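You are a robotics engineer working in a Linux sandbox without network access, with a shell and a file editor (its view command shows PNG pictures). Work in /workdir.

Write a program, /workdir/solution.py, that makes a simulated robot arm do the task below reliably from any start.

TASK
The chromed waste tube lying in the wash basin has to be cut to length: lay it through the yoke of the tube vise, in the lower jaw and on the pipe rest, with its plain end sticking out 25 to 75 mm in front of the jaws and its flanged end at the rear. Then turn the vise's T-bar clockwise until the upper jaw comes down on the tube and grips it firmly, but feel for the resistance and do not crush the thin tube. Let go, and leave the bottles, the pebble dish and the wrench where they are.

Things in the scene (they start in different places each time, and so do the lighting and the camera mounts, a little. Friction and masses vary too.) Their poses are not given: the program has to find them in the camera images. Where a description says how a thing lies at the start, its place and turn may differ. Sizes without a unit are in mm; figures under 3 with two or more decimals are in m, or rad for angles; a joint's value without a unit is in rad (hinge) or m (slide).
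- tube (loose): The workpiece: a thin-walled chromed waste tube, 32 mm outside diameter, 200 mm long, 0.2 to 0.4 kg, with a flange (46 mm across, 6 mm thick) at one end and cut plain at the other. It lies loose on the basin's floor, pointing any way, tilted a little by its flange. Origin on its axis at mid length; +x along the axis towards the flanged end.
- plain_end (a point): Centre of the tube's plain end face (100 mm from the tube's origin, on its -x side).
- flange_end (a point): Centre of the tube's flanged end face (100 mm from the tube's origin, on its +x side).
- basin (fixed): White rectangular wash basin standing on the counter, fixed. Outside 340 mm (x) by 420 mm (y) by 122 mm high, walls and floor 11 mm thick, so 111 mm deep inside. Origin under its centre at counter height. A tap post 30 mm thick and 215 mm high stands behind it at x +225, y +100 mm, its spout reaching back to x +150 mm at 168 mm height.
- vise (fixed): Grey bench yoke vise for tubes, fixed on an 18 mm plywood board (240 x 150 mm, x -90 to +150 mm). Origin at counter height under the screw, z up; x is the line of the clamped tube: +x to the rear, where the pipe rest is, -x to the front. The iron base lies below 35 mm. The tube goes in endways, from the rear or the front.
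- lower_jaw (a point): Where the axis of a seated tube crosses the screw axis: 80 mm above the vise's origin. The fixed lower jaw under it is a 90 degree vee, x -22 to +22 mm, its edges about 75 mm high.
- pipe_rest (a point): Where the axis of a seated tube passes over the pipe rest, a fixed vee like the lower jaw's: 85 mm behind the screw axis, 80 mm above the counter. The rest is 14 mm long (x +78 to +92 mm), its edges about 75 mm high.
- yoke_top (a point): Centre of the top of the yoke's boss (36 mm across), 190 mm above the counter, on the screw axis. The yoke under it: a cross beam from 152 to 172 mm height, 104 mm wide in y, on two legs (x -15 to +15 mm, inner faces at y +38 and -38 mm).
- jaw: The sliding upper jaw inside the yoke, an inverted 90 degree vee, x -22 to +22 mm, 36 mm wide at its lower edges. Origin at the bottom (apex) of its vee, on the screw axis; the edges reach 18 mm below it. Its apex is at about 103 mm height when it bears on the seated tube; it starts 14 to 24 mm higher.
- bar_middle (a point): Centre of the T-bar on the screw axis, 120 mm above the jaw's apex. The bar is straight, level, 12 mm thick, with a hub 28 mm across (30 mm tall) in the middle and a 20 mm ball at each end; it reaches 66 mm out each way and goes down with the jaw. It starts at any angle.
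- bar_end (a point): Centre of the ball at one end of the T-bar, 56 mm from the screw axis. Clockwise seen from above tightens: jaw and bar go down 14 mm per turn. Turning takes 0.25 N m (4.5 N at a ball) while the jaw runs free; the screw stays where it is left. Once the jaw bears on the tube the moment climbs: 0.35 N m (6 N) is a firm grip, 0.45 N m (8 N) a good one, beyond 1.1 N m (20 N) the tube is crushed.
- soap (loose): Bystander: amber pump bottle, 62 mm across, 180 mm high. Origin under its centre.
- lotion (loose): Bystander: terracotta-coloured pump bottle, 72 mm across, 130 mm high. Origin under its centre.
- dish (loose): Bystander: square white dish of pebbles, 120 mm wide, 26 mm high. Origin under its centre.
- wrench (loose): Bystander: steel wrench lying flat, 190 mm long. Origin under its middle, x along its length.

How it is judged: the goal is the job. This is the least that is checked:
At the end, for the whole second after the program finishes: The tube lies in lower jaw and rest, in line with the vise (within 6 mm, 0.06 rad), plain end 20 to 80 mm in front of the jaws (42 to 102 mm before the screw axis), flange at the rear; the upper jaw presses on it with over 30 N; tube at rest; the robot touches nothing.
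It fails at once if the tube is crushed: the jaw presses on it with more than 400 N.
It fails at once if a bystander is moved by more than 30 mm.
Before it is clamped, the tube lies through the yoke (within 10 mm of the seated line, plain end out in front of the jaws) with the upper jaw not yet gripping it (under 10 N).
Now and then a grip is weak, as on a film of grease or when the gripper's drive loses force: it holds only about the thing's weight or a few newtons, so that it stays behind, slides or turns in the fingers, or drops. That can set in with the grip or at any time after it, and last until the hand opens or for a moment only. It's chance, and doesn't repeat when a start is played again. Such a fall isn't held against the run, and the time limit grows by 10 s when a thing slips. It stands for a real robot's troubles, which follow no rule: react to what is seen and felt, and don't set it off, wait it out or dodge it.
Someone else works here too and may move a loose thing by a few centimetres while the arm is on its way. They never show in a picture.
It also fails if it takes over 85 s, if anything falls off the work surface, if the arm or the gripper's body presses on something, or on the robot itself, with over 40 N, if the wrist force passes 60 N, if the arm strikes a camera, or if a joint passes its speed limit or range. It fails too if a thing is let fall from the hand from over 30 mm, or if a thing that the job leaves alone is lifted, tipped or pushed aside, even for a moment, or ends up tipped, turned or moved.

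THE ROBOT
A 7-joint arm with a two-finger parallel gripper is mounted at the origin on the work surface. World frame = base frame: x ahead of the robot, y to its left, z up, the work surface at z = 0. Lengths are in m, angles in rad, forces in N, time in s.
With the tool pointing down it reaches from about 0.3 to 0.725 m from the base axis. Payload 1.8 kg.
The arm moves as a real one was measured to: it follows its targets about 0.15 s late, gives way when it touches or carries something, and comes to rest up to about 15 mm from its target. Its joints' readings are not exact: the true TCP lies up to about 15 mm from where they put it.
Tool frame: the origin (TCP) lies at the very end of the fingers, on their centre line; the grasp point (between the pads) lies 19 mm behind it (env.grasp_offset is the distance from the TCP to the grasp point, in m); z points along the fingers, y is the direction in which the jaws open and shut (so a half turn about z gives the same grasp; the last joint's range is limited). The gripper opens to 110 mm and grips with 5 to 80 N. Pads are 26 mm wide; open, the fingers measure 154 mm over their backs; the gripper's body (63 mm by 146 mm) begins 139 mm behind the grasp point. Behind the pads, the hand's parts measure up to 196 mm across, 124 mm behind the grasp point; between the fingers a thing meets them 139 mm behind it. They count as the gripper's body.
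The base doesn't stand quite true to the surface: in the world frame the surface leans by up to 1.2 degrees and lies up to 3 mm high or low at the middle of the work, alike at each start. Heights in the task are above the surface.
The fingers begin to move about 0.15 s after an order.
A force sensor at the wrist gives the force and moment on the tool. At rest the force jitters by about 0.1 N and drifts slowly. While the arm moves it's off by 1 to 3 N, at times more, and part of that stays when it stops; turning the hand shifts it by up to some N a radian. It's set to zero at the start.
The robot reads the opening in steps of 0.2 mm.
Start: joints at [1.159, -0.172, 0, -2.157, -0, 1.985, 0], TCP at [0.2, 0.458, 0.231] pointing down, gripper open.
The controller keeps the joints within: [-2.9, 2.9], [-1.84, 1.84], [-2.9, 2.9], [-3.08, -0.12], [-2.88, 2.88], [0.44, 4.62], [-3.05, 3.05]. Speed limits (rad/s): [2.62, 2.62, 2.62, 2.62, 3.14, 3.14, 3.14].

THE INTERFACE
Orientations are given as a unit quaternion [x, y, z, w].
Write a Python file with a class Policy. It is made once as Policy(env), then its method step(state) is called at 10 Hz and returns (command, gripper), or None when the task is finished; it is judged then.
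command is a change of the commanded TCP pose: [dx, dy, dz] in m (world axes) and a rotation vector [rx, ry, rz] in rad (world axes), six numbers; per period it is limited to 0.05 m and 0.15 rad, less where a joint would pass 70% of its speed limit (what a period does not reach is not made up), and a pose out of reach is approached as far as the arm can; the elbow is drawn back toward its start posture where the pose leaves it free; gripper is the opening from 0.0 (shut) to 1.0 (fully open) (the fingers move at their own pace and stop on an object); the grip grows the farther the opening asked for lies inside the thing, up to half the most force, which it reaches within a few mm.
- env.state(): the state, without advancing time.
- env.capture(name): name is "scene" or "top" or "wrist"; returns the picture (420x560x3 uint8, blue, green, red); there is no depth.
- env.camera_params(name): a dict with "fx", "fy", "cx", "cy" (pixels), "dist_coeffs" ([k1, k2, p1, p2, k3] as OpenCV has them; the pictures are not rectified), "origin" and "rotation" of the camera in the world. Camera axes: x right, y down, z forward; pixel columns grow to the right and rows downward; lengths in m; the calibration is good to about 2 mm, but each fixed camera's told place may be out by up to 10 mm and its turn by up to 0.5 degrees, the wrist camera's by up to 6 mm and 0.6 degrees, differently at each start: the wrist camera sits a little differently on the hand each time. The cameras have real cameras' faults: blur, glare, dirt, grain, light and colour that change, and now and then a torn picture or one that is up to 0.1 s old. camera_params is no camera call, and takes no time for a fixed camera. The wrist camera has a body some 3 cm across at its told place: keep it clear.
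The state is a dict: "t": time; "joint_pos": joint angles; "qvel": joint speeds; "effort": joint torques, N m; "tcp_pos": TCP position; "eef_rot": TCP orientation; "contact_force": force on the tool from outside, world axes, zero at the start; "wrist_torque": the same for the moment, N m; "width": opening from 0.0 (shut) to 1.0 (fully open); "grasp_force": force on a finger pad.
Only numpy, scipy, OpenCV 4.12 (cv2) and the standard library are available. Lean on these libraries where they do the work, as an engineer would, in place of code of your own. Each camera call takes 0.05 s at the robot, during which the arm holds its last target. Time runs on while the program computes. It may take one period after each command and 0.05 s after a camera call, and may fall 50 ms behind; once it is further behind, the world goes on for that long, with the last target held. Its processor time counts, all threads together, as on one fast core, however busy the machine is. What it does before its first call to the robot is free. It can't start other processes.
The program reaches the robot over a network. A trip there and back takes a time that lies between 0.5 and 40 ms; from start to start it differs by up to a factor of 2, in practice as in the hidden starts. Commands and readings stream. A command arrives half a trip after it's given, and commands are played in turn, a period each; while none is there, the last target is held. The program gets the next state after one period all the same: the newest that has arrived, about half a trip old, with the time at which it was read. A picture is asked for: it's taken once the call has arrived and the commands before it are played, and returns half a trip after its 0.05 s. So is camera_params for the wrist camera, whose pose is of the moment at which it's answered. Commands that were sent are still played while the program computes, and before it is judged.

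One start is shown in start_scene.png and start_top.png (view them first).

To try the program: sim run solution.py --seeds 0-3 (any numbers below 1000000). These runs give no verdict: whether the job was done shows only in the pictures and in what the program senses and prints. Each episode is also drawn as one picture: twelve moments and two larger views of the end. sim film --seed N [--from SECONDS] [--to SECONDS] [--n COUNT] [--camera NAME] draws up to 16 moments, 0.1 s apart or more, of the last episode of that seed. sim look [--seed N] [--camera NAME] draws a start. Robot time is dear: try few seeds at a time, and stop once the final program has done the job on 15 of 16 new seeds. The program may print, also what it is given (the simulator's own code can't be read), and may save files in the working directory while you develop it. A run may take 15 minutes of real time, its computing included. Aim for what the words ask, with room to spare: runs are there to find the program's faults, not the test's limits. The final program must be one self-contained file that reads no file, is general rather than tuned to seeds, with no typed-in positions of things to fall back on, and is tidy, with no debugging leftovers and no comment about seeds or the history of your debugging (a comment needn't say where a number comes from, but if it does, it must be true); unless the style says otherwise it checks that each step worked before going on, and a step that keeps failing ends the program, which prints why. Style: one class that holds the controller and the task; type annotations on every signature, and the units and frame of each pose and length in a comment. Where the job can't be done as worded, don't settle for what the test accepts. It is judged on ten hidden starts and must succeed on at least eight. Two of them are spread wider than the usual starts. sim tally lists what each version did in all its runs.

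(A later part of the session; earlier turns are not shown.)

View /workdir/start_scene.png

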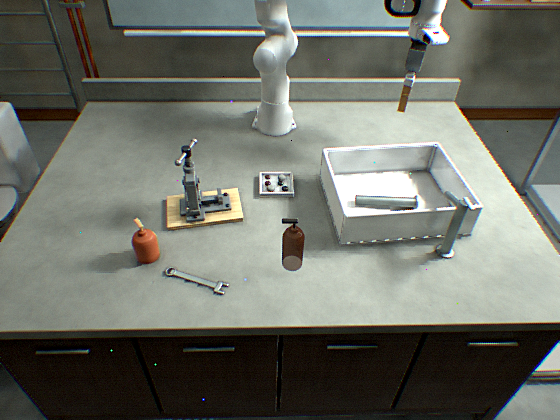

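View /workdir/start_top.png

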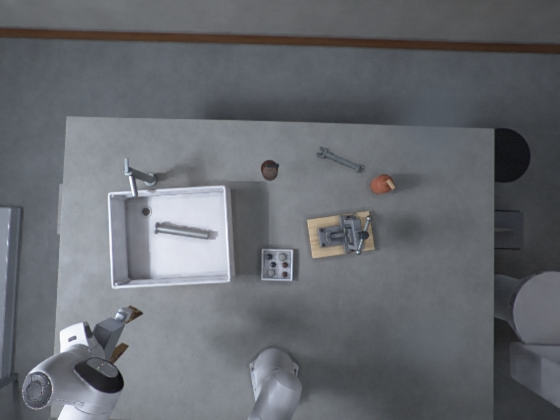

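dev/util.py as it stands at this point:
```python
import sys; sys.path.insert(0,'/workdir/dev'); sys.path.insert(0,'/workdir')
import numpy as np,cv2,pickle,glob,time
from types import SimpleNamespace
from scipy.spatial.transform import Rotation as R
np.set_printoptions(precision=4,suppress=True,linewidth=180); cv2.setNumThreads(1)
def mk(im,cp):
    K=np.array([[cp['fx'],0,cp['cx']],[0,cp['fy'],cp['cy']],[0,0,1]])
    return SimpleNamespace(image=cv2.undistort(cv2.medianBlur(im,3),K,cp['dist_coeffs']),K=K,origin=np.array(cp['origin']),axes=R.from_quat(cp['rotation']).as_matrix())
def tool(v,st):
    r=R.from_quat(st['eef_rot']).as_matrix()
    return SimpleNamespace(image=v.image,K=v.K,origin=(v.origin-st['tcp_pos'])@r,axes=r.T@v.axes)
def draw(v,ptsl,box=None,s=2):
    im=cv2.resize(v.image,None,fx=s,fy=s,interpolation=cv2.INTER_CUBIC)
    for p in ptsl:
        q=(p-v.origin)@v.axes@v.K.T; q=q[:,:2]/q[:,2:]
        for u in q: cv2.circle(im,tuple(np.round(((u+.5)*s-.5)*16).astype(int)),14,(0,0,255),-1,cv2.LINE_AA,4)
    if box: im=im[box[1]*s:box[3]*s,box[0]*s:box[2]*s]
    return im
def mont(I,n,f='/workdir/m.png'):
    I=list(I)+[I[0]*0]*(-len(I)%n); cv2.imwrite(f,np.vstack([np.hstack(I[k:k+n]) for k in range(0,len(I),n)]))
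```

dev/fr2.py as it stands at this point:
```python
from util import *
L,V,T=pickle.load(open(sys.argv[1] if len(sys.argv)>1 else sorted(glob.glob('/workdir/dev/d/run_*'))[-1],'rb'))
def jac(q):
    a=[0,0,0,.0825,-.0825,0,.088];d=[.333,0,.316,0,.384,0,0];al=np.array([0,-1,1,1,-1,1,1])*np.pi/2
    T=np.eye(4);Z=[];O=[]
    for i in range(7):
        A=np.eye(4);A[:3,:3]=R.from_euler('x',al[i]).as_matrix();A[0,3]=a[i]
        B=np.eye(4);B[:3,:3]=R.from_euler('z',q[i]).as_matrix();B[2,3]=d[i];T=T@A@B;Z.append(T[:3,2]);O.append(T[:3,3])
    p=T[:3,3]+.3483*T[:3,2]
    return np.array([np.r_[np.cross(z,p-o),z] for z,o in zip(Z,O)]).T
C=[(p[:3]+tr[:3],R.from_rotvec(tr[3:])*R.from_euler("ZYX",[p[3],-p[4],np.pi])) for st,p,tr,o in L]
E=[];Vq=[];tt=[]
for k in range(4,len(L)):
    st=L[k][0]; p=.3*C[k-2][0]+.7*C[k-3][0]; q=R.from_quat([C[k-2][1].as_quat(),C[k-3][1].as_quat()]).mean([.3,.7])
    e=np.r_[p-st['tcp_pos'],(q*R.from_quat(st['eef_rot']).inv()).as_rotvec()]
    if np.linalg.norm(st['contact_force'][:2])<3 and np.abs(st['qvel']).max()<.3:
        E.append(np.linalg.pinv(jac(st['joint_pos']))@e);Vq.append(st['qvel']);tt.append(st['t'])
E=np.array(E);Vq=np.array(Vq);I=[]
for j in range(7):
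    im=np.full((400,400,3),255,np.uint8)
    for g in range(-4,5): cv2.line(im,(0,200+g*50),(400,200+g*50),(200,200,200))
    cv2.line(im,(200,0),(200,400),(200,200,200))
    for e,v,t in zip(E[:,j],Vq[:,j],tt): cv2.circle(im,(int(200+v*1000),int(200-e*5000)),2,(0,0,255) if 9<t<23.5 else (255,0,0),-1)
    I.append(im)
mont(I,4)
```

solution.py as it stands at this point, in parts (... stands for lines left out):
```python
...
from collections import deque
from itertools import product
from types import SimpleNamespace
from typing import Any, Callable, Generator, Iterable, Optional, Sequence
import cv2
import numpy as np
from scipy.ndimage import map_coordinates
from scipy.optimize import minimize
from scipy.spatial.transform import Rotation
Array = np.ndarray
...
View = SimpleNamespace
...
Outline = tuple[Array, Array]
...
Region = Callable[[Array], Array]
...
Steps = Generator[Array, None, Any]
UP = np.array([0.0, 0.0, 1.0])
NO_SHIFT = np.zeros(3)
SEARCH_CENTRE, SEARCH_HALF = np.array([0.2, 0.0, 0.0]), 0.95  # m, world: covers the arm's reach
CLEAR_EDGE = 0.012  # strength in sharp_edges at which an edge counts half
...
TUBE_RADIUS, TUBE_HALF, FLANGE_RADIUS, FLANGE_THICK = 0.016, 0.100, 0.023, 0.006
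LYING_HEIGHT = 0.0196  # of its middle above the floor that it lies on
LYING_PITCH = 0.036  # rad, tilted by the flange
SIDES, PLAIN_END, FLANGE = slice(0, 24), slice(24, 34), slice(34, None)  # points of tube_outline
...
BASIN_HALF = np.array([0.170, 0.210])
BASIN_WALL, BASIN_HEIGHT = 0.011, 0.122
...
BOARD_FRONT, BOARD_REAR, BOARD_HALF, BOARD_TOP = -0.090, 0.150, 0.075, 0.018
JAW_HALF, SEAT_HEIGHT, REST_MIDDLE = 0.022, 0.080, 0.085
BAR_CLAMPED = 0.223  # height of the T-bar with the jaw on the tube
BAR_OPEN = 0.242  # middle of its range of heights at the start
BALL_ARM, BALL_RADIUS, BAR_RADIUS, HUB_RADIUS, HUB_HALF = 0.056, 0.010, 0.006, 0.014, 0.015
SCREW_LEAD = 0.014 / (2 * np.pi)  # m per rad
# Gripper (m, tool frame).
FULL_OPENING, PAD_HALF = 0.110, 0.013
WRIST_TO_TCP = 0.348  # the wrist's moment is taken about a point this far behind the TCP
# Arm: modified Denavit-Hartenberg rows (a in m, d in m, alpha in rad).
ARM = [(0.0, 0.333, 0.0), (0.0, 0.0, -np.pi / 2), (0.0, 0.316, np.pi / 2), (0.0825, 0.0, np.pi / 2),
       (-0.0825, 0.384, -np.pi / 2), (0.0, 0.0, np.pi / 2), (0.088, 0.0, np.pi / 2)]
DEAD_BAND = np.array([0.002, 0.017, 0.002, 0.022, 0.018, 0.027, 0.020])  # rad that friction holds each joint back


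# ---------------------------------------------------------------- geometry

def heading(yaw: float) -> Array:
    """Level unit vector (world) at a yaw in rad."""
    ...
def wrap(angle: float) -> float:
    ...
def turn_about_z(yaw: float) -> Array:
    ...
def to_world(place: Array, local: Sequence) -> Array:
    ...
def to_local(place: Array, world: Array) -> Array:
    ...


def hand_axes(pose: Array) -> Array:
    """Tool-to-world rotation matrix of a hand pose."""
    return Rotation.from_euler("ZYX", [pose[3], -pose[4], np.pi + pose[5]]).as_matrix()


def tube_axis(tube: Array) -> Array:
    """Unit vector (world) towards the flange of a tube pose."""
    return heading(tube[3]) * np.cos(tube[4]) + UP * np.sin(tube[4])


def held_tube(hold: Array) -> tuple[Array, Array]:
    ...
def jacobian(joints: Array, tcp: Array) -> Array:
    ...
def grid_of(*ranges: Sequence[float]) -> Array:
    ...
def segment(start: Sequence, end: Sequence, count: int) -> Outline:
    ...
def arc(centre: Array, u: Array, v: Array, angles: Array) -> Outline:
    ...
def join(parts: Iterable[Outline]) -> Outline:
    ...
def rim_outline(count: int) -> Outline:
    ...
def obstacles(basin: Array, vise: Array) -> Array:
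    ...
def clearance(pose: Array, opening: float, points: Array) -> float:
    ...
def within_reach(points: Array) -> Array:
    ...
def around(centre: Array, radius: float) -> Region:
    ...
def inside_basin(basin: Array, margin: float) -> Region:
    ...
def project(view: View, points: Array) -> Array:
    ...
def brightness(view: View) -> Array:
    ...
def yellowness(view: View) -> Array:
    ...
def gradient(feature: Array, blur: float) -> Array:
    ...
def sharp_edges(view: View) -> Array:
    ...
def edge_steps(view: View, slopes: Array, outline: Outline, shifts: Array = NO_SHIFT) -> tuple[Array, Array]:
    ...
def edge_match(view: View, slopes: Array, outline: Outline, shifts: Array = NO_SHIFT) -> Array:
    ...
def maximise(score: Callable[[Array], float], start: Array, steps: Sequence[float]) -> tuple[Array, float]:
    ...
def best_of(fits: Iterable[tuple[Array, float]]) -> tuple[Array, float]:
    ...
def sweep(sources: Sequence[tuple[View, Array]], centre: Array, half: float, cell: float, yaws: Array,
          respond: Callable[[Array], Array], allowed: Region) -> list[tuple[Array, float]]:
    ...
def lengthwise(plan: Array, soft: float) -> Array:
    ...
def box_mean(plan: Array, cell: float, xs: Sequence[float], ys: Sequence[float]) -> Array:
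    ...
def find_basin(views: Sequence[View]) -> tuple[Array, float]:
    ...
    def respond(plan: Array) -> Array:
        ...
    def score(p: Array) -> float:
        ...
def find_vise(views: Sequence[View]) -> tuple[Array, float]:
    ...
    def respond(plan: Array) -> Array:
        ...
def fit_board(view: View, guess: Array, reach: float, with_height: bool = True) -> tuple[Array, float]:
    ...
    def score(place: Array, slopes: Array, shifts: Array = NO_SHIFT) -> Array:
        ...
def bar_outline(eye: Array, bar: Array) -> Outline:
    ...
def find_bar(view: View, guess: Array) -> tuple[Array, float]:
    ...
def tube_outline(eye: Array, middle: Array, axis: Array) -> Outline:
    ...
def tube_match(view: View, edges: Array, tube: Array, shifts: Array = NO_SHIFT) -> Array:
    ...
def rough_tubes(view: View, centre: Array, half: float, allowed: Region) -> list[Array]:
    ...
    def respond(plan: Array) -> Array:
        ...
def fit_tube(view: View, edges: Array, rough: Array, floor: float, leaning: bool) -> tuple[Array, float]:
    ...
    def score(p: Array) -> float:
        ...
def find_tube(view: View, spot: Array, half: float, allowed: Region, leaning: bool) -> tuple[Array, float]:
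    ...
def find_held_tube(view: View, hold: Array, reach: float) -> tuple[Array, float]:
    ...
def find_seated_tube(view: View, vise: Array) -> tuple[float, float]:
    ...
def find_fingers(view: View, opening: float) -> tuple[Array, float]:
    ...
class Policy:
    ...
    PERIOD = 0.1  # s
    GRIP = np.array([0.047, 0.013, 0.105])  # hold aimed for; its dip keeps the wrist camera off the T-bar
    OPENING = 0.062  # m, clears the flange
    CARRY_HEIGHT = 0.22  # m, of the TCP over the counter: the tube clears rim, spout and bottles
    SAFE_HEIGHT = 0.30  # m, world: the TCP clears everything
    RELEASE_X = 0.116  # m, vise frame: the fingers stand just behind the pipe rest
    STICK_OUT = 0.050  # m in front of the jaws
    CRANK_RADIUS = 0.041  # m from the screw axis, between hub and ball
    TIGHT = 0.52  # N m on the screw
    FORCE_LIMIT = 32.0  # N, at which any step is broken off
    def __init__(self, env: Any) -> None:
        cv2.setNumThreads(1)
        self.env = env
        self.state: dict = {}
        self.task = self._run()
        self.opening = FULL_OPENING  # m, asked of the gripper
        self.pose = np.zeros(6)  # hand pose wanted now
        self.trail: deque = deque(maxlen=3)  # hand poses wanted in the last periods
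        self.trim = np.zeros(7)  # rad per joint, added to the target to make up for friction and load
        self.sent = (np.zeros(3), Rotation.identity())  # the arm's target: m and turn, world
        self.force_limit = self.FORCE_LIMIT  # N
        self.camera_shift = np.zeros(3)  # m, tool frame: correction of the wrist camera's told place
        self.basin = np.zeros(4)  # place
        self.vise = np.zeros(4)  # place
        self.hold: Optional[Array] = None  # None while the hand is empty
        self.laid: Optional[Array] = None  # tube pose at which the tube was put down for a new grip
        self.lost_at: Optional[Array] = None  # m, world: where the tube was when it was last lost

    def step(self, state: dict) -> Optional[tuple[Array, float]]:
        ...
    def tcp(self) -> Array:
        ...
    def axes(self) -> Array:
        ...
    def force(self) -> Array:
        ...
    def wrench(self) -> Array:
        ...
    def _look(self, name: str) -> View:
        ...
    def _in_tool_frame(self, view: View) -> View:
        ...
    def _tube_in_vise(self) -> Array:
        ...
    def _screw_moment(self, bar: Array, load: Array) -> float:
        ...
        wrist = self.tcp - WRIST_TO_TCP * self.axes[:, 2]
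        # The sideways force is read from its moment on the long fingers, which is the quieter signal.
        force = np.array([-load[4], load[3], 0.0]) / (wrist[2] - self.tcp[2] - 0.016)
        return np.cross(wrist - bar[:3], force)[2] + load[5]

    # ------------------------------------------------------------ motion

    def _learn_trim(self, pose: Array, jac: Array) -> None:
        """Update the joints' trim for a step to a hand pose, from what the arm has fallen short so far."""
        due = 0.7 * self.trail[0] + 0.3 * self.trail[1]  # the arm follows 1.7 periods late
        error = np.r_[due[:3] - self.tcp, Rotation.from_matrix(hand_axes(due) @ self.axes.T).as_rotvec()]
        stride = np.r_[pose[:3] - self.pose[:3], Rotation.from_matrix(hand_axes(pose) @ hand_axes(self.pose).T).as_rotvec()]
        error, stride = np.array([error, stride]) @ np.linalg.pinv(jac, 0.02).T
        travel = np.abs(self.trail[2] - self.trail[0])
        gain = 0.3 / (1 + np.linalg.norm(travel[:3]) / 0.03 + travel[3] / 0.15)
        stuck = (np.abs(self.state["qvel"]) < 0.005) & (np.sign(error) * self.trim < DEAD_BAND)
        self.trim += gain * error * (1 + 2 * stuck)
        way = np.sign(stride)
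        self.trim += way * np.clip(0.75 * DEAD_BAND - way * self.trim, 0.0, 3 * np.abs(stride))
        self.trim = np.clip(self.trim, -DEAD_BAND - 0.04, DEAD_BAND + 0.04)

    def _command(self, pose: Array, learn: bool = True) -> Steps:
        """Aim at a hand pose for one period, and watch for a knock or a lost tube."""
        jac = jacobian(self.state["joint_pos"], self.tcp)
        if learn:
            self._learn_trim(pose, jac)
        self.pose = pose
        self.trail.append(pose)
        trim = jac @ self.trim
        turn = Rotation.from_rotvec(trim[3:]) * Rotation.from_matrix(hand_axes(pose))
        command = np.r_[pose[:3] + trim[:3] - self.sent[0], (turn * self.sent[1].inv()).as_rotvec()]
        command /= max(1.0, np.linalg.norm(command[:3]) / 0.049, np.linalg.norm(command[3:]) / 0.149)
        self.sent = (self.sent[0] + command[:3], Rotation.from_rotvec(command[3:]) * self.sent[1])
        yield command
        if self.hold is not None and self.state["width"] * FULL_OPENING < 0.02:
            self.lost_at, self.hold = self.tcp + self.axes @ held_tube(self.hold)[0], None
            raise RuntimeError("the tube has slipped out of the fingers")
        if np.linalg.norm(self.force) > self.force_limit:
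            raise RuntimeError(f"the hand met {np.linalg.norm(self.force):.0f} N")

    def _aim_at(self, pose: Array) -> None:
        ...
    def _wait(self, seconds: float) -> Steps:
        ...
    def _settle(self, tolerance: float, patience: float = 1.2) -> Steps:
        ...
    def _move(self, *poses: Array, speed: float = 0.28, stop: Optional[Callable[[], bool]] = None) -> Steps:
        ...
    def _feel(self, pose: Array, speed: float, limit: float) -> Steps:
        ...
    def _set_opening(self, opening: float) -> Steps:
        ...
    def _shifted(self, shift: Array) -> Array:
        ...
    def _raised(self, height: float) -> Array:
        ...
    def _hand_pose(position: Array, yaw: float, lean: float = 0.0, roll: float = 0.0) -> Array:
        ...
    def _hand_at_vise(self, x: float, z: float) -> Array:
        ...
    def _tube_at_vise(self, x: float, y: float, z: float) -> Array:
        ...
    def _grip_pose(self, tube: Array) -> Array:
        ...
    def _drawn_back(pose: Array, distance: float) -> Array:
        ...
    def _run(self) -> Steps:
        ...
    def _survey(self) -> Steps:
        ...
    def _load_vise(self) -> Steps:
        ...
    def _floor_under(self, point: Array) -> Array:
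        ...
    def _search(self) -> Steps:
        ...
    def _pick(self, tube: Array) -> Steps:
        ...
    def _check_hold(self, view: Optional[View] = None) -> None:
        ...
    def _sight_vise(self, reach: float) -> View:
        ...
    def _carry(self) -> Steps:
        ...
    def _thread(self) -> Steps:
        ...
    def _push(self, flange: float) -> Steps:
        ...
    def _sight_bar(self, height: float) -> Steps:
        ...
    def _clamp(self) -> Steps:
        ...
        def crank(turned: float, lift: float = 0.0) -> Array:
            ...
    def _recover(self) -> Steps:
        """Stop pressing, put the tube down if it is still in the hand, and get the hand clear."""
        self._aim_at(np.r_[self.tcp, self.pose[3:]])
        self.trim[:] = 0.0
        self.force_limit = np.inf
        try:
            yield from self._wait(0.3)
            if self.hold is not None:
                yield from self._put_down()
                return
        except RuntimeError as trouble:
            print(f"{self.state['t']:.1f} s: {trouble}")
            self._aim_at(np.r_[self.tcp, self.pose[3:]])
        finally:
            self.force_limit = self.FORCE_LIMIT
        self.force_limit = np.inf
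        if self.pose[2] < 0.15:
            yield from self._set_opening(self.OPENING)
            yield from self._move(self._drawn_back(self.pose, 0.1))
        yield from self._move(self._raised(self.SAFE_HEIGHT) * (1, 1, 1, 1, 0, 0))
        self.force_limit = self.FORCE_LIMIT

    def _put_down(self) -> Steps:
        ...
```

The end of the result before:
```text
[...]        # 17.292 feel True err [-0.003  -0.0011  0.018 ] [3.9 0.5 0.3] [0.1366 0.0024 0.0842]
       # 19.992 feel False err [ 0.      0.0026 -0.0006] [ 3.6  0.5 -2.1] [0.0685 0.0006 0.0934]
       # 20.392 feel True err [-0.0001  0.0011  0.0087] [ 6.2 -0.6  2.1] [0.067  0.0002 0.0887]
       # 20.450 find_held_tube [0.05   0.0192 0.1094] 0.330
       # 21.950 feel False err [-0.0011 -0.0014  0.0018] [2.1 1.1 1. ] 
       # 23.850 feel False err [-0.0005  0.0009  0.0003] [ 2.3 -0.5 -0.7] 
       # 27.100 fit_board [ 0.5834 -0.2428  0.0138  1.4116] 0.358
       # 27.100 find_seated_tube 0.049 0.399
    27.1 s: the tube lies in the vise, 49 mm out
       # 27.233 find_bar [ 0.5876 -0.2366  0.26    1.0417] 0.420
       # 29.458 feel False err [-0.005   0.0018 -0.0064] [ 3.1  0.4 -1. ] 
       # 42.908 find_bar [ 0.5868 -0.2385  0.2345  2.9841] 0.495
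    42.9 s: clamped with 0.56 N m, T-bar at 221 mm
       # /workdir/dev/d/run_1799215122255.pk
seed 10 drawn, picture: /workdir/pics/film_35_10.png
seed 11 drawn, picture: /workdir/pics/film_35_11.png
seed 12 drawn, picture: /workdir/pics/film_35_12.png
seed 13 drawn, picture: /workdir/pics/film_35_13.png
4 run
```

```bash
cd /workdir; cat > dev/fr2.py <<'E'
from util import *
from solution import *
I=[np.full((400,400,3),255,np.uint8) for j in range(7)]
for im in I:
    for g in range(-4,5): cv2.line(im,(0,200+g*50),(400,200+g*50),(200,200,200))
    cv2.line(im,(200,0),(200,400),(200,200,200))
for f,col in zip(sorted(glob.glob('/workdir/dev/d/run_*'))[-4:],[(255,0,0),(0,0,255),(0,160,0),(0,0,0)]):
  L=pickle.load(open(f,'rb'))[0]
  C=[]
  for st,p,tr,o in L:
    tr=jacobian(st['joint_pos'],st['tcp_pos'])@tr
    C.append((p[:3]+tr[:3],R.from_rotvec(tr[3:])*R.from_matrix(hand_axes(p))))
  for k in range(4,len(L)):
    st=L[k][0]; p=.3*C[k-2][0]+.7*C[k-3][0]; q=R.from_quat([C[k-2][1].as_quat(),C[k-3][1].as_quat()]).mean([.3,.7])
    e=np.r_[p-st['tcp_pos'],(q*R.from_quat(st['eef_rot']).inv()).as_rotvec()]
    J=jacobian(st['joint_pos'],st['tcp_pos']);E=np.linalg.pinv(J)@e
    if col==(255,0,0) and 6.5<st['t']<10.5: print('%.1f'%st['t'],(st['tcp_pos']-L[k-1][1][:3]).round(3),(L[k][2]*1e3).round(0),(E*1e3).round(0),(st['qvel']*100).round(0),np.linalg.svd(J)[1][-1].round(3))
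    if np.linalg.norm(st['contact_force'][:2])<3 and np.abs(st['qvel']).max()<.3 and st['contact_force'][2]<2:
      for j in range(7): cv2.circle(I[j],(int(200+st['qvel'][j]*1000),int(200-E[j]*5000)),1,col,-1)
mont(I,4)
E
python3 dev/fr2.py
```

View /workdir/m.png

```text
6.5 [0.003 0.006 0.021] [ -7.  -2.   6. -32. -16.  28. -23.] [ -0. -10.   0. -23. -11.  29. -19.] [ -1.  -0.  -0. -15.  -1.   0.  -3.] 0.151
6.6 [-0.002 -0.     0.013] [ -7.   8.   5. -26. -15.  27. -15.] [ -0.  -6.   0. -11. -10.  28. -18.] [ -2.   3.  -0. -14.  -2.   0.  -0.] 0.153
6.7 [-0.007 -0.007  0.001] [ -7.  15.   5. -16. -13.  25.  -7.] [ -0.   1.   0.   0. -10.  27. -16.] [-2. 17. -0. -8. -1.  0. -0.] 0.154
6.8 [-0.01  -0.011 -0.012] [-7. 17.  5. 15. -9. 24.  1.] [  0.   8.  -0.   7.  -9.  23. -12.] [-2. 18.  0. -0. -0.  8.  0.] 0.154
6.9 [-0.009 -0.011 -0.018] [-5. 14.  5. 25. -5. 21.  9.] [ 1.  4. -1. 12. -7. 14. -5.] [ 0.  7. -0.  7.  0.  5. -0.] 0.154
7.0 [-0.003 -0.006 -0.013] [-3.  5.  5. 30. -2.  7. 17.] [ 1.  6. -2. 11. -4.  9.  2.] [-0. -0.  1. 26. -0. -0. -0.] 0.152
7.1 [ 0.007  0.003 -0.001] [ 2. 13.  5. 24.  1. 12. 18.] [ 1.  7. -2.  9. -1.  8.  8.] [ 0. -0.  2. 23.  0.  0.  5.] 0.149
7.5 [0.014 0.01  0.013] [ 2. 13.  5. 14.  2. 20. 17.] [-1.  3. -1. -3.  1.  2.  4.] [-0. -1.  0. -2. -0.  0.  1.] 0.147
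7.6 [0.012 0.006 0.018] [ 2. 13.  5.  8.  3. 20. 16.] [ 0. -0. -1.  4.  3. -5.  9.] [-0.  2.  6. -9.  0. -0.  5.] 0.148
7.7 [0.005 0.004 0.012] [-1. 12.  5.  5.  2. 18. 15.] [ 1.  6. -1.  5.  2.  9. 10.] [ 0. 11.  9. -9.  0. -0.  9.] 0.149
7.8 [-0.003  0.004  0.001] [-4. 13.  4. -6. -1. 20. 14.] [ 0.  4. -2.  3.  1. 24. 11.] [-0. 13.  5. -3. -0.  2.  6.] 0.149
7.9 [-0.005  0.003 -0.003] [ -4.  13.   0. -16.  -4.  26.  13.] [ 1. -1. -2. -1.  0. 26. 11.] [-1.  7.  0. -0.  0.  0.  1.] 0.149
8.0 [-0.006  0.001 -0.001] [ -5.  13.  -1. -18.  -7.  28.  10.] [ 1. -3. -3. -4. -1. 27. 10.] [-5.  2.  0. -7. -0.  2.  0.] 0.15
8.1 [-0.007 -0.004 -0.001] [ -4.  13.  -2. -18. -10.  31.   9.] [ 3. -1. -3. -7. -5. 32. 10.] [ -6.   4.   0. -14.   0.  12.  -0.] 0.151
8.2 [-0.007 -0.008 -0.003] [ -3.  13.  -1. -16. -14.  32.   7.] [ 5.  1. -4. -6. -9. 33.  9.] [ -4.   8.  -0. -11.  -0.  17.  -0.] 0.152
8.3 [-0.007 -0.009 -0.005] [ -1.  13.  -0. -16. -15.  32.   6.] [  5.  -0.  -5.  -4. -12.  30.   7.] [-0.  8.  0. -5. -1. 16.  0.] 0.153
8.4 [-0.006 -0.008 -0.004] [  0.  13.   1. -16. -15.  32.   5.] [  5.  -1.  -5.  -4. -13.  29.   6.] [-0.  7.  0. -3. -3. 13.  0.] 0.154
8.5 [-0.005 -0.008 -0.003] [  1.  13.   1. -16. -15.  32.   4.] [  6.  -0.  -5.  -5. -14.  30.   4.] [-0.  6.  2. -4. -1. 11. -0.] 0.154
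8.6 [-0.006 -0.006 -0.003] [  2.  13.   1. -16. -15.  32.   3.] [  6.   1.  -4.  -5. -14.  31.   3.] [ 0.  7.  2. -4. -1. 11. -0.] 0.155
8.7 [-0.007 -0.005 -0.005] [  2.  10.   1. -14. -16.  32.   3.] [  6.   2.  -4.  -4. -13.  31.   2.] [-0.  8.  1. -4. -1. 11.  0.] 0.155
8.8 [-0.008 -0.005 -0.011] [  2.   6.   1. -11. -16.  32.   2.] [  5.   1.  -4.  -5. -13.  31.   1.] [-0.  6.  0. -1. -1.  8. -0.] 0.155
8.9 [-0.007 -0.005 -0.012] [  2.   3.   0.  -3. -15.  31.   2.] [  5.   0.  -4.  -5. -12.  29.   1.] [-0. -1.  0.  0. -0.  6.  0.] 0.155
9.0 [-0.004 -0.003 -0.01 ] [  1.  -8.  -0.  -1. -15.  29.   2.] [  5.  -3.  -4.  -6. -12.  25.   1.] [ 0. -0.  0.  4. -0.  3. -0.] 0.155
9.1 [-0.     0.    -0.007] [  0. -19.  -0.  -1. -14.  26.   1.] [  5.  -6.  -4.  -9. -12.  23.   0.] [-0. -0.  0. 10. -0.  1. -0.] 0.154
9.2 [ 0.004  0.004 -0.001] [ -0. -22.  -1.  -4. -13.  18.   1.] [  4.  -9.  -4. -13. -11.  22.  -0.] [-0. -5.  0.  8.  0.  0.  0.] 0.153
9.3 [0.008 0.007 0.007] [ -1. -22.  -1.  -9. -12.  15.   1.] [  3. -12.  -4. -16. -11.  19.  -0.] [ -0. -10.  -0.   2.   0.  -1.   0.] 0.153
9.4 [0.01  0.009 0.012] [ -1. -20.  -1. -24. -11.   6.   1.] [  3. -12.  -4. -17. -10.  14.  -0.] [-1. -4. -0.  0. -0.  0. -0.] 0.153
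9.5 [0.01  0.008 0.012] [ -1. -14.  -0. -28. -11.  -2.   1.] [  3. -14.  -4. -19. -10.   7.  -0.] [-1. -0.  0. -7. -0. -0. -0.] 0.153
9.6 [0.005 0.003 0.006] [ -1. -14.  -0. -28. -11.  -2.   1.] [  3. -14.  -4. -14.  -9.   3.  -0.] [ -1.  -0.  -0. -18.   0.  -0.   0.] 0.154
9.7 [-0.002 -0.003 -0.002] [ -1. -14.  -0. -28. -11.  -2.   1.] [  3. -10.  -3.  -7.  -9.  -6.   0.] [  0.   0.   0. -17.  -0.  -0.  -0.] 0.156
9.8 [-0.006 -0.007 -0.006] [ -1. -14.  -0. -28. -11.  -2.   1.] [  3.  -5.  -3.   0.  -8. -11.   0.] [ 0. -0.  0. -2. -0.  0.  0.] 0.157
9.9 [-0.006 -0.007 -0.006] [ -1. -14.  -0. -28. -11.  -2.   1.] [  3.  -5.  -3.  -0.  -8. -11.   0.] [ 0.  1. -0.  1. -3. -1. -1.] 0.157
10.0 [-0.006 -0.007 -0.006] [  0. -13.   1.  -0. -11. -20.   1.] [  3.  -6.  -3.  -1.  -8. -11.  -0.] [ 0.  0. -0.  0.  0. -0. -0.] 0.157
10.1 [-0.006 -0.007 -0.008] [  2. -13.   1.  16. -11. -23.   2.] [  3.  -6.  -3.  -1.  -8. -11.  -0.] [ 0.  0. -0.  1.  0. -1. -0.] 0.157
10.2 [-0.004 -0.005 -0.014] [  2. -13.   2.  21. -11. -25.   3.] [  3.  -7.  -3.   1.  -8. -17.  -0.] [ 0. -0.  1. 15.  0. -3. -0.] 0.156
10.3 [ 0.003  0.001 -0.023] [  2. -13.   2.  21. -13. -26.   3.] [  4.  -9.  -3.   6.  -9. -29.   1.] [  0.  -6.   3.  29.   0. -18.  -0.] 0.154
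10.4 [ 0.009  0.007 -0.029] [  2. -13.   1.  18. -13. -26.   7.] [  4. -11.  -4.  -1. -10. -26.   2.] [  0. -18.   3.  30.  -0. -40.   0.] 0.151
```

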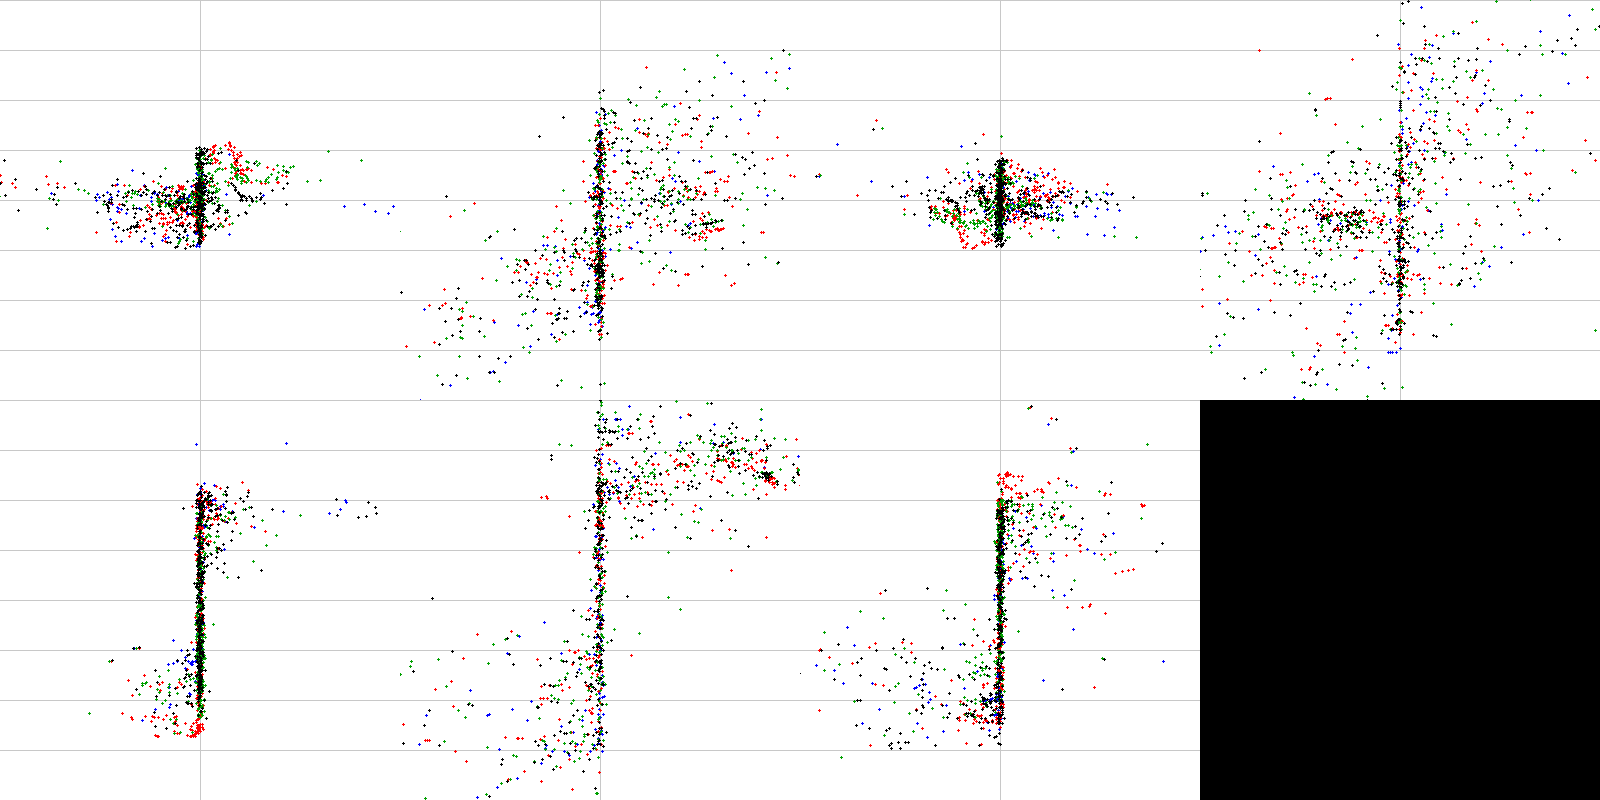

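```bash
cd /workdir; cat > dev/fr3.py <<'E'
from util import *
from solution import *
from scipy.optimize import least_squares
D=[]
for f in sorted(glob.glob('/workdir/dev/d/run_*'))[-4:]:
  L=pickle.load(open(f,'rb'))[0]
  C=[]
  for st,p,tr,o in L:
    tr=jacobian(st['joint_pos'],st['tcp_pos'])@tr
    C.append((p[:3]+tr[:3],R.from_rotvec(tr[3:])*R.from_matrix(hand_axes(p))))
  for k in range(4,len(L)):
    st=L[k][0]
    if st['t']-L[k-3][0]['t']>.32: continue
    p=.3*C[k-2][0]+.7*C[k-3][0]; q=R.from_quat([C[k-2][1].as_quat(),C[k-3][1].as_quat()]).mean([.3,.7])
    e=np.r_[p-st['tcp_pos'],(q*R.from_quat(st['eef_rot']).inv()).as_rotvec()]
    if np.linalg.norm(st['contact_force'][:2])<3 and np.abs(st['qvel']).max()<.3 and st['contact_force'][2]<2 and st['grasp_force']<1:
      D.append((np.linalg.pinv(jacobian(st['joint_pos'],st['tcp_pos']))@e,st['qvel'],st['joint_pos'],st['tcp_pos'],R.from_quat(st['eef_rot']).as_matrix()[:,2]))
E=np.array([d[0] for d in D]);V=np.array([d[1] for d in D])
def tau(kq,kx,kr,back):
    J=np.array([jacobian(d[2],d[3]-back*d[4]) for d in D]); 
    return E*kq+np.einsum('nij,i,nik,nk->nj',J,np.repeat([kx,kr],3),J,E)
I=[]
for kx,kr,back in((750,15,.24),(750,15,0),(400,15,.24)):
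  T=tau(np.array([40,30,50,25,35,25,10]),kx,kr,back)
  for j in range(7):
    im=np.full((280,280,3),255,np.uint8)
    for g in range(-4,5): cv2.line(im,(0,140+g*50),(400,140+g*50),(200,200,200))
    for t,v in zip(T[:,j],V[:,j]): cv2.circle(im,(int(140+v*700),int(140-t*50)),1,(0,0,0),-1)
    I.append(im)
  print([(np.median(T[V[:,j]>.02,j]).round(2),np.median(T[V[:,j]<-.02,j]).round(2),np.std(T[abs(V[:,j])>.02,j]*np.sign(V[abs(V[:,j])>.02,j])).round(2)) for j in range(7)])
mont(I,7)
E
python3 dev/fr3.py | sed 's/np.float64//g'
```

View /workdir/m.png

```text
[((0.11), (-0.25), (1.11)), ((-0.25), (-2.13), (1.64)), ((-0.23), (0.11), (1.01)), ((0.93), (0.42), (1.08)), ((0.82), (-1.02), (0.27)), ((1.26), (-0.67), (0.38)), ((0.36), (-0.43), (0.16))]
[((0.26), (0.69), (1.52)), ((-1.63), (-1.79), (2.11)), ((0.5), (0.99), (1.67)), ((0.51), (2.16), (2.39)), ((1.45), (-2.01), (0.77)), ((3.08), (-1.59), (0.92)), ((0.36), (-0.43), (0.16))]
[((0.04), (-0.17), (0.65)), ((-0.24), (-1.4), (1.12)), ((-0.17), (0.17), (0.63)), ((0.61), (0.23), (0.7)), ((0.83), (-1.0), (0.25)), ((1.2), (-0.73), (0.37)), ((0.36), (-0.43), (0.16))]
```

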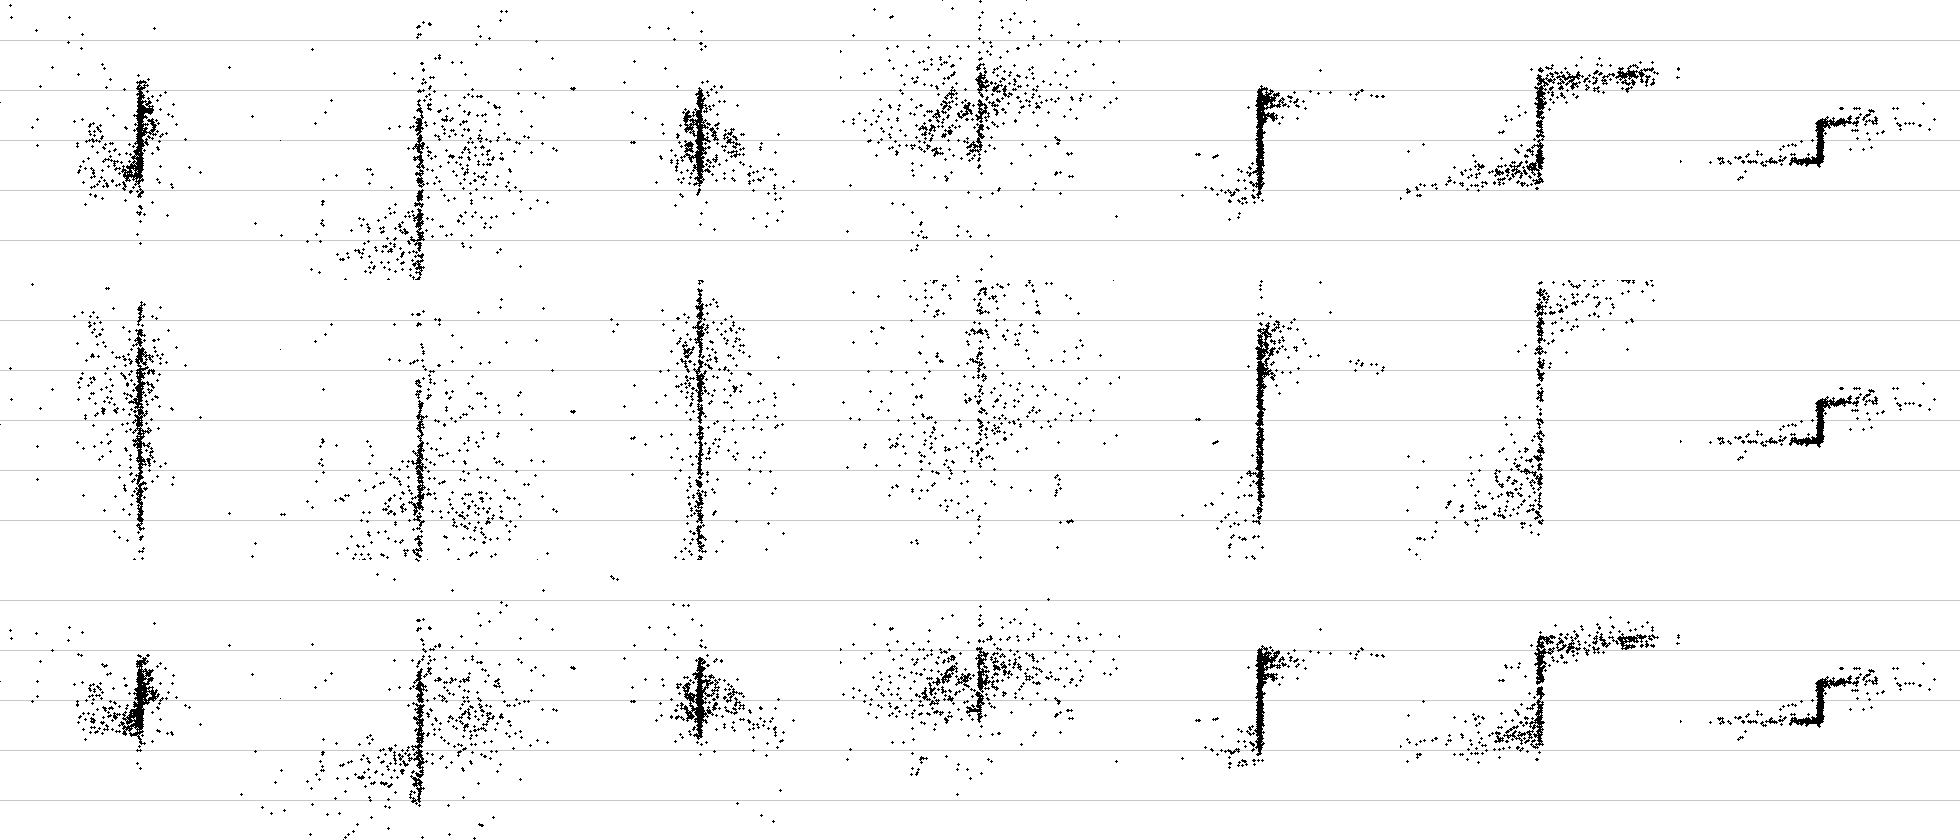

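```bash
cd /workdir; cat > dev/arm.py <<'E'
from util import *
import solution as S
def fk(q):
    A,o=np.eye(3),np.zeros(3);Z=[];O=[]
    for (a,d,al),t in zip(S.ARM,q):
        o=o+a*A[:,0]; ca,sa,c,s=np.cos(al),np.sin(al),np.cos(t),np.sin(t)
        A=A@np.array([[c,-s,0],[ca*s,ca*c,-sa],[sa*s,sa*c,ca]]); o=o+d*A[:,2];Z.append(A[:,2]);O.append(o)
    Z=np.array(Z);O=np.array(O);p=o+.3483*A[:,2]
    J=lambda p:np.vstack([np.cross(Z,p-O).T,Z.T])
    return p,A,J(p),J(o+.107*A[:,2])
Q0=np.array([1.159,-.172,0,-2.157,0,1.985,0])
class Arm:
    def __init__(s,q,F=(.5,.9,.5,.6,.9,.95,.4),w=2.,kx=750,dl=1):
        s.q=np.array(q);s.qt=s.q.copy();s.p,A,_,_=fk(s.q);s.r=R.from_matrix(A);s.v=np.zeros(7);s.F=np.array(F);s.w=w;s.kx=kx;s.buf=[s.qt]*dl
    def step(s,c):
        s.p=s.p+c[:3];s.r=R.from_rotvec(c[3:])*s.r;q0=s.qt.copy();q=q0.copy()
        for i in range(3):
            p,A,J,_=fk(q);P=np.linalg.pinv(J);q=q+P@np.r_[s.p-p,(s.r*R.from_matrix(A).inv()).as_rotvec()]+(i==0)*.03*(np.eye(7)-P@J)@(Q0-q)
        s.qt=q;p,A,J,Jf=fk(s.q)
        K=np.diag([40,30,50,25,35,25,10.])+Jf.T@np.diag([s.kx]*3+[15]*3)@Jf
        D=np.diag([4,6,5,5,3,2,1.])+Jf.T@np.diag([37]*3+[2]*3)@Jf
        M=np.diag([.3,.4,.3,.2,.1,.1,.1])+Jf.T@np.diag([4]*3+[.03]*3)@Jf;dt=.02;H=M/dt+D+K*dt
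        for i in range(5):
            s.buf.append(q0+(q-q0)*(i+1)/5);b=K@(s.buf.pop(0)-s.q)+M@s.v/dt-s.w*Jf[2];v=s.v.copy()
            for it in range(12):
                for j in range(7):
                    r=b[j]-H[j]@v+H[j,j]*v[j];v[j]=np.sign(r)*max(abs(r)-s.F[j],0)/H[j,j]
            s.v=v;s.q=s.q+v*dt
    def state(s):
        p,A,_,_=fk(s.q);return dict(t=0,tcp_pos=p,eef_rot=R.from_matrix(A).as_quat(),joint_pos=s.q,qvel=s.v,width=1,contact_force=np.zeros(3),wrist_torque=np.zeros(3),grasp_force=0)
if __name__=='__main__':
    log,pics=pickle.load(open('/workdir/dev/d/survey_0.pk','rb'))
    for kw in [{},dict(dl=2),dict(dl=3),dict(dl=2,kx=400),dict(dl=2,w=0),dict(dl=2,w=1),dict(dl=2,w=1,F=(.8,1,.8,1,.9,.95,.4)),dict(dl=2,w=1,F=(.3,.6,.3,.4,.9,.95,.4))]:
        a=Arm(log[0][0]['joint_pos'],**kw);E=[];E0=[]
        for k in range(len(log)-40):
            st,p,q=log[k];_,p2,q2=log[k+1]
            a.step(np.r_[p2-p,(R.from_quat(q2)*R.from_quat(q).inv()).as_rotvec()])
            E.append(a.state()['tcp_pos']-log[k+1][0]['tcp_pos']); 
            if k>2:E0.append(.3*p+.7*log[k-1][1]-log[k+1][0]['tcp_pos'])
        print(kw,np.sqrt(np.mean(np.square(E),0)),np.sqrt(np.mean(np.square(E0),0)))
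E
python3 dev/arm.py
```

```text
{} [0.0021 0.0048 0.0021] [0.0049 0.0027 0.002 ]
{'dl': 2} [0.0017 0.0041 0.0015] [0.0049 0.0027 0.002 ]
{'dl': 3} [0.0014 0.0038 0.0011] [0.0049 0.0027 0.002 ]
{'dl': 2, 'kx': 400} [0.002  0.0042 0.0028] [0.0049 0.0027 0.002 ]
{'dl': 2, 'w': 0} [0.0019 0.0041 0.002 ] [0.0049 0.0027 0.002 ]
{'dl': 2, 'w': 1} [0.0018 0.0041 0.0014] [0.0049 0.0027 0.002 ]
{'dl': 2, 'w': 1, 'F': (0.8, 1, 0.8, 1, 0.9, 0.95, 0.4)} [0.0016 0.0039 0.0013] [0.0049 0.0027 0.002 ]
{'dl': 2, 'w': 1, 'F': (0.3, 0.6, 0.3, 0.4, 0.9, 0.95, 0.4)} [0.002  0.0045 0.0016] [0.0049 0.0027 0.002 ]
```

```bash
cd /workdir; python3 - <<'E'
s=open('solution.py').read()
a=s.index('DEAD_BAND = '); b=s.index('\n',a)
s=s[:a]+'''# How the arm gives way: springs at the joints (N m/rad) and at the flange (N/m, N m/rad), and joint friction (N m).
JOINT_SPRINGS, FLANGE_SPRINGS = np.array([40.0, 30, 50, 25, 35, 25, 10]), np.repeat([750.0, 15.0], 3)
FRICTION = np.array([0.5, 0.9, 0.5, 0.7, 0.9, 0.95, 0.4])
FLANGE_TO_TCP = 0.241  # m
TUNE = dict(ff=3, frac=0.8, boost=2, gain=0.3)'''+s[b:]
a=s.index('    def _learn_trim('); b=s.index('        turn = Rotation.from_rotvec(trim[3:])')
s=s[:a]+'''    def _learn_trim(self, pose: Array) -> None:
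        """Update the trim for a step to a hand pose: make up for what the arm falls short, and for friction."""
        jac = jacobian(self.state["joint_pos"], self.tcp)
        flange_jac = jacobian(self.state["joint_pos"], self.tcp - FLANGE_TO_TCP * self.axes[:, 2])
        give = np.linalg.inv(np.diag(JOINT_SPRINGS) + flange_jac.T * FLANGE_SPRINGS @ flange_jac)  # rad per N m
        due = 0.7 * self.trail[0] + 0.3 * self.trail[1]  # the arm follows 1.7 periods late
        error = twist(self.tcp, self.axes, due)
        stride = twist(self.pose[:3], hand_axes(self.pose), pose)
        travel = np.abs(self.trail[2] - self.trail[0])
        gain = TUNE['gain'] / (1 + np.linalg.norm(travel[:3]) / 0.03 + travel[3] / 0.15)
        limit = np.repeat([0.025, 0.06], 3)
        self.shortfall = np.clip(self.shortfall + gain * error, -limit, limit)
        # Each joint is urged the way that it is to move, or, while it sticks, the way that it lags.
        joint_error, joint_stride = np.array([error, stride]) @ np.linalg.pinv(jac, 0.02).T
        stuck = np.abs(self.state["qvel"]) < 0.005
        urge = (TUNE['ff'] * joint_stride + TUNE['boost'] * gain * stuck * joint_error) / np.diag(give)
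        self.urge = np.clip(self.urge + urge, -TUNE['frac'] * FRICTION, TUNE['frac'] * FRICTION)
        self.trim = self.shortfall + jac @ give @ self.urge

    def _command(self, pose: Array, learn: bool = True) -> Steps:
        """Aim at a hand pose for one period, and watch for a knock or a lost tube."""
        if learn:
            self._learn_trim(pose)
        self.pose = pose
        self.trail.append(pose)
        trim = self.trim
'''+s[b:]
s=s.replace('''        self.trim = np.zeros(7)  # rad per joint, added to the target to make up for friction and load
''','''        self.shortfall = np.zeros(6)  # m and rad, world: integral of the arm's error
        self.urge = np.zeros(7)  # N m per joint, against friction
        self.trim = np.zeros(6)  # m and rad, world: what both add to the arm's target
''')
s=s.replace("        self.trim[:] = 0.0\n","        self.shortfall, self.urge, self.trim = np.zeros(6), np.zeros(7), np.zeros(6)\n")
s=s.replace('''def tube_axis(''','''def twist(position: Array, axes: Array, pose: Array) -> Array:
    """Shift (m) and rotation vector (rad) from a TCP position and tool axes to a hand pose, in the world."""
    return np.r_[pose[:3] - position, Rotation.from_matrix(hand_axes(pose) @ axes.T).as_rotvec()]


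def tube_axis(''')
open('solution.py','w').write(s)
E
cat > dev/tune2.py <<'E'
from arm import *
import itertools
from multiprocessing import Pool
def trial(a):
  tune,kw,vise=a
  S.TUNE.update(tune); arm=Arm(Q0,**kw); P=S.Policy(None); P.state=arm.state(); P.vise=np.array(vise); R_={'slow':[],'fin':[],'n':0}
  def task():
    P._aim_at(np.r_[P.tcp,np.arctan2(P.axes[1,0],P.axes[0,0]),0,0]);P.sent=(P.tcp,R.from_matrix(P.axes))
    def slow(g):
        for c in g:
            yield c; R_['slow'].append(np.linalg.norm(P.tcp-.7*P.trail[0][:3]-.3*P.trail[1][:3]))
    def st(*a):
        for c in P._settle(*a): yield c; R_['n']+=1
        R_['fin'].append(np.linalg.norm(P.tcp-P.pose[:3]))
    g=P._hand_pose(np.array([.52,.33,.025]),vise[0]*40,.07)
    yield from P._move(P._drawn_back(g,.14),P._drawn_back(g,.07));yield from st(.006)
    yield from P._move(P._drawn_back(g,.048),speed=.09);yield from slow(P._move(g,speed=.06));yield from st(.002,.8)
    P.hold=P.GRIP;T=P._tube_at_vise
    yield from P._move(P._raised(.22),T(.21,0,.22));yield from st(.01)
    yield from P._move(T(.15,0,.165),T(.143,0,.097),speed=.16);yield from st(.003,.8)
    yield from slow(P._move(T(.14,.002,.08),speed=.02));yield from slow(P._move(T(.133,.002,.09),speed=.05));yield from st(.002,.8)
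    yield from slow(P._move(T(.07,.002,.09),speed=.05));yield from slow(P._move(T(.07,.002,.08),speed=.02))
    yield from slow(P._move(P._hand_at_vise(.2,.068),speed=.1));yield from slow(P._move(P._hand_at_vise(.14,.068),speed=.05));yield from st(.003,.5)
  P.task=task()
  while (r:=P.step(arm.state())) is not None: arm.step(r[0])
  return np.sqrt(np.mean(np.square(R_['slow'])))*1e3,max(R_['slow'])*1e3,np.mean(R_['fin'])*1e3,R_['n']
cases=[(dict(dl=3,w=1.5,F=(.7,1,.7,.9,.9,.95,.4)),(.53,-.31,0,1.6)),(dict(dl=2,w=3,F=(.4,.7,.4,.5,.8,.8,.4)),(.47,-.2,0,1.3)),(dict(dl=4,w=3,F=(.8,1.1,.8,1,1,1.1,.45)),(.59,-.24,0,1.8))]
T=[dict(ff=0,frac=0,boost=0,gain=.35)]+[dict(ff=f,frac=fr,boost=b,gain=g) for f,fr,b,g in itertools.product([1.5,4],[.7,.95],[0,2,5],[.3])]+[dict(ff=4,frac=.85,boost=2,gain=g) for g in(.15,.22,.4)]
with Pool(4) as p: r=np.array(p.map(trial,[(t,*c) for t in T for c in cases])).reshape(len(T),3,4)
for t,x in zip(T,r): print(t,x.mean(0).round(1),x[:,0].round(1))
E
OMP_NUM_THREADS=1 python3 dev/tune2.py
```

```text
{'ff': 0, 'frac': 0, 'boost': 0, 'gain': 0.35} [ 3.3  7.6  1.9 35.3] [3.3 2.7 3.9]
{'ff': 1.5, 'frac': 0.7, 'boost': 0, 'gain': 0.3} [ 2.6  6.   1.9 26. ] [2.3 2.7 2.9]
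{'ff': 1.5, 'frac': 0.7, 'boost': 2, 'gain': 0.3} [ 2.5  6.1  1.9 24.7] [2.2 2.6 2.6]
{'ff': 1.5, 'frac': 0.7, 'boost': 5, 'gain': 0.3} [ 2.4  6.   2.  23.7] [2.1 2.6 2.6]
{'ff': 1.5, 'frac': 0.95, 'boost': 0, 'gain': 0.3} [ 2.6  5.5  1.8 24.7] [2.  3.1 2.6]
{'ff': 1.5, 'frac': 0.95, 'boost': 2, 'gain': 0.3} [ 2.4  5.7  2.1 23.7] [1.9 3.1 2.1]
{'ff': 1.5, 'frac': 0.95, 'boost': 5, 'gain': 0.3} [ 2.3  5.7  2.2 23.7] [2. 3. 2.]
{'ff': 4, 'frac': 0.7, 'boost': 0, 'gain': 0.3} [ 2.6  6.3  2.  24.3] [2.2 2.5 2.9]
{'ff': 4, 'frac': 0.7, 'boost': 2, 'gain': 0.3} [ 2.5  6.3  2.  24. ] [2.3 2.6 2.7]
{'ff': 4, 'frac': 0.7, 'boost': 5, 'gain': 0.3} [ 2.5  6.3  2.1 24.3] [2.2 2.6 2.7]
{'ff': 4, 'frac': 0.95, 'boost': 0, 'gain': 0.3} [ 2.2  5.4  2.1 19.7] [1.8 2.8 2.1]
{'ff': 4, 'frac': 0.95, 'boost': 2, 'gain': 0.3} [ 2.1  5.3  2.1 21. ] [1.7 2.8 1.9]
{'ff': 4, 'frac': 0.95, 'boost': 5, 'gain': 0.3} [ 2.1  5.3  1.8 23. ] [1.7 2.7 1.9]
{'ff': 4, 'frac': 0.85, 'boost': 2, 'gain': 0.15} [ 2.5  5.5  1.9 18.3] [2.3 3.  2.3]
{'ff': 4, 'frac': 0.85, 'boost': 2, 'gain': 0.22} [ 2.4  5.7  2.1 19.7] [2.  2.8 2.3]
{'ff': 4, 'frac': 0.85, 'boost': 2, 'gain': 0.4} [ 2.1  5.7  2.5 23. ] [1.7 2.5 2.2]
```

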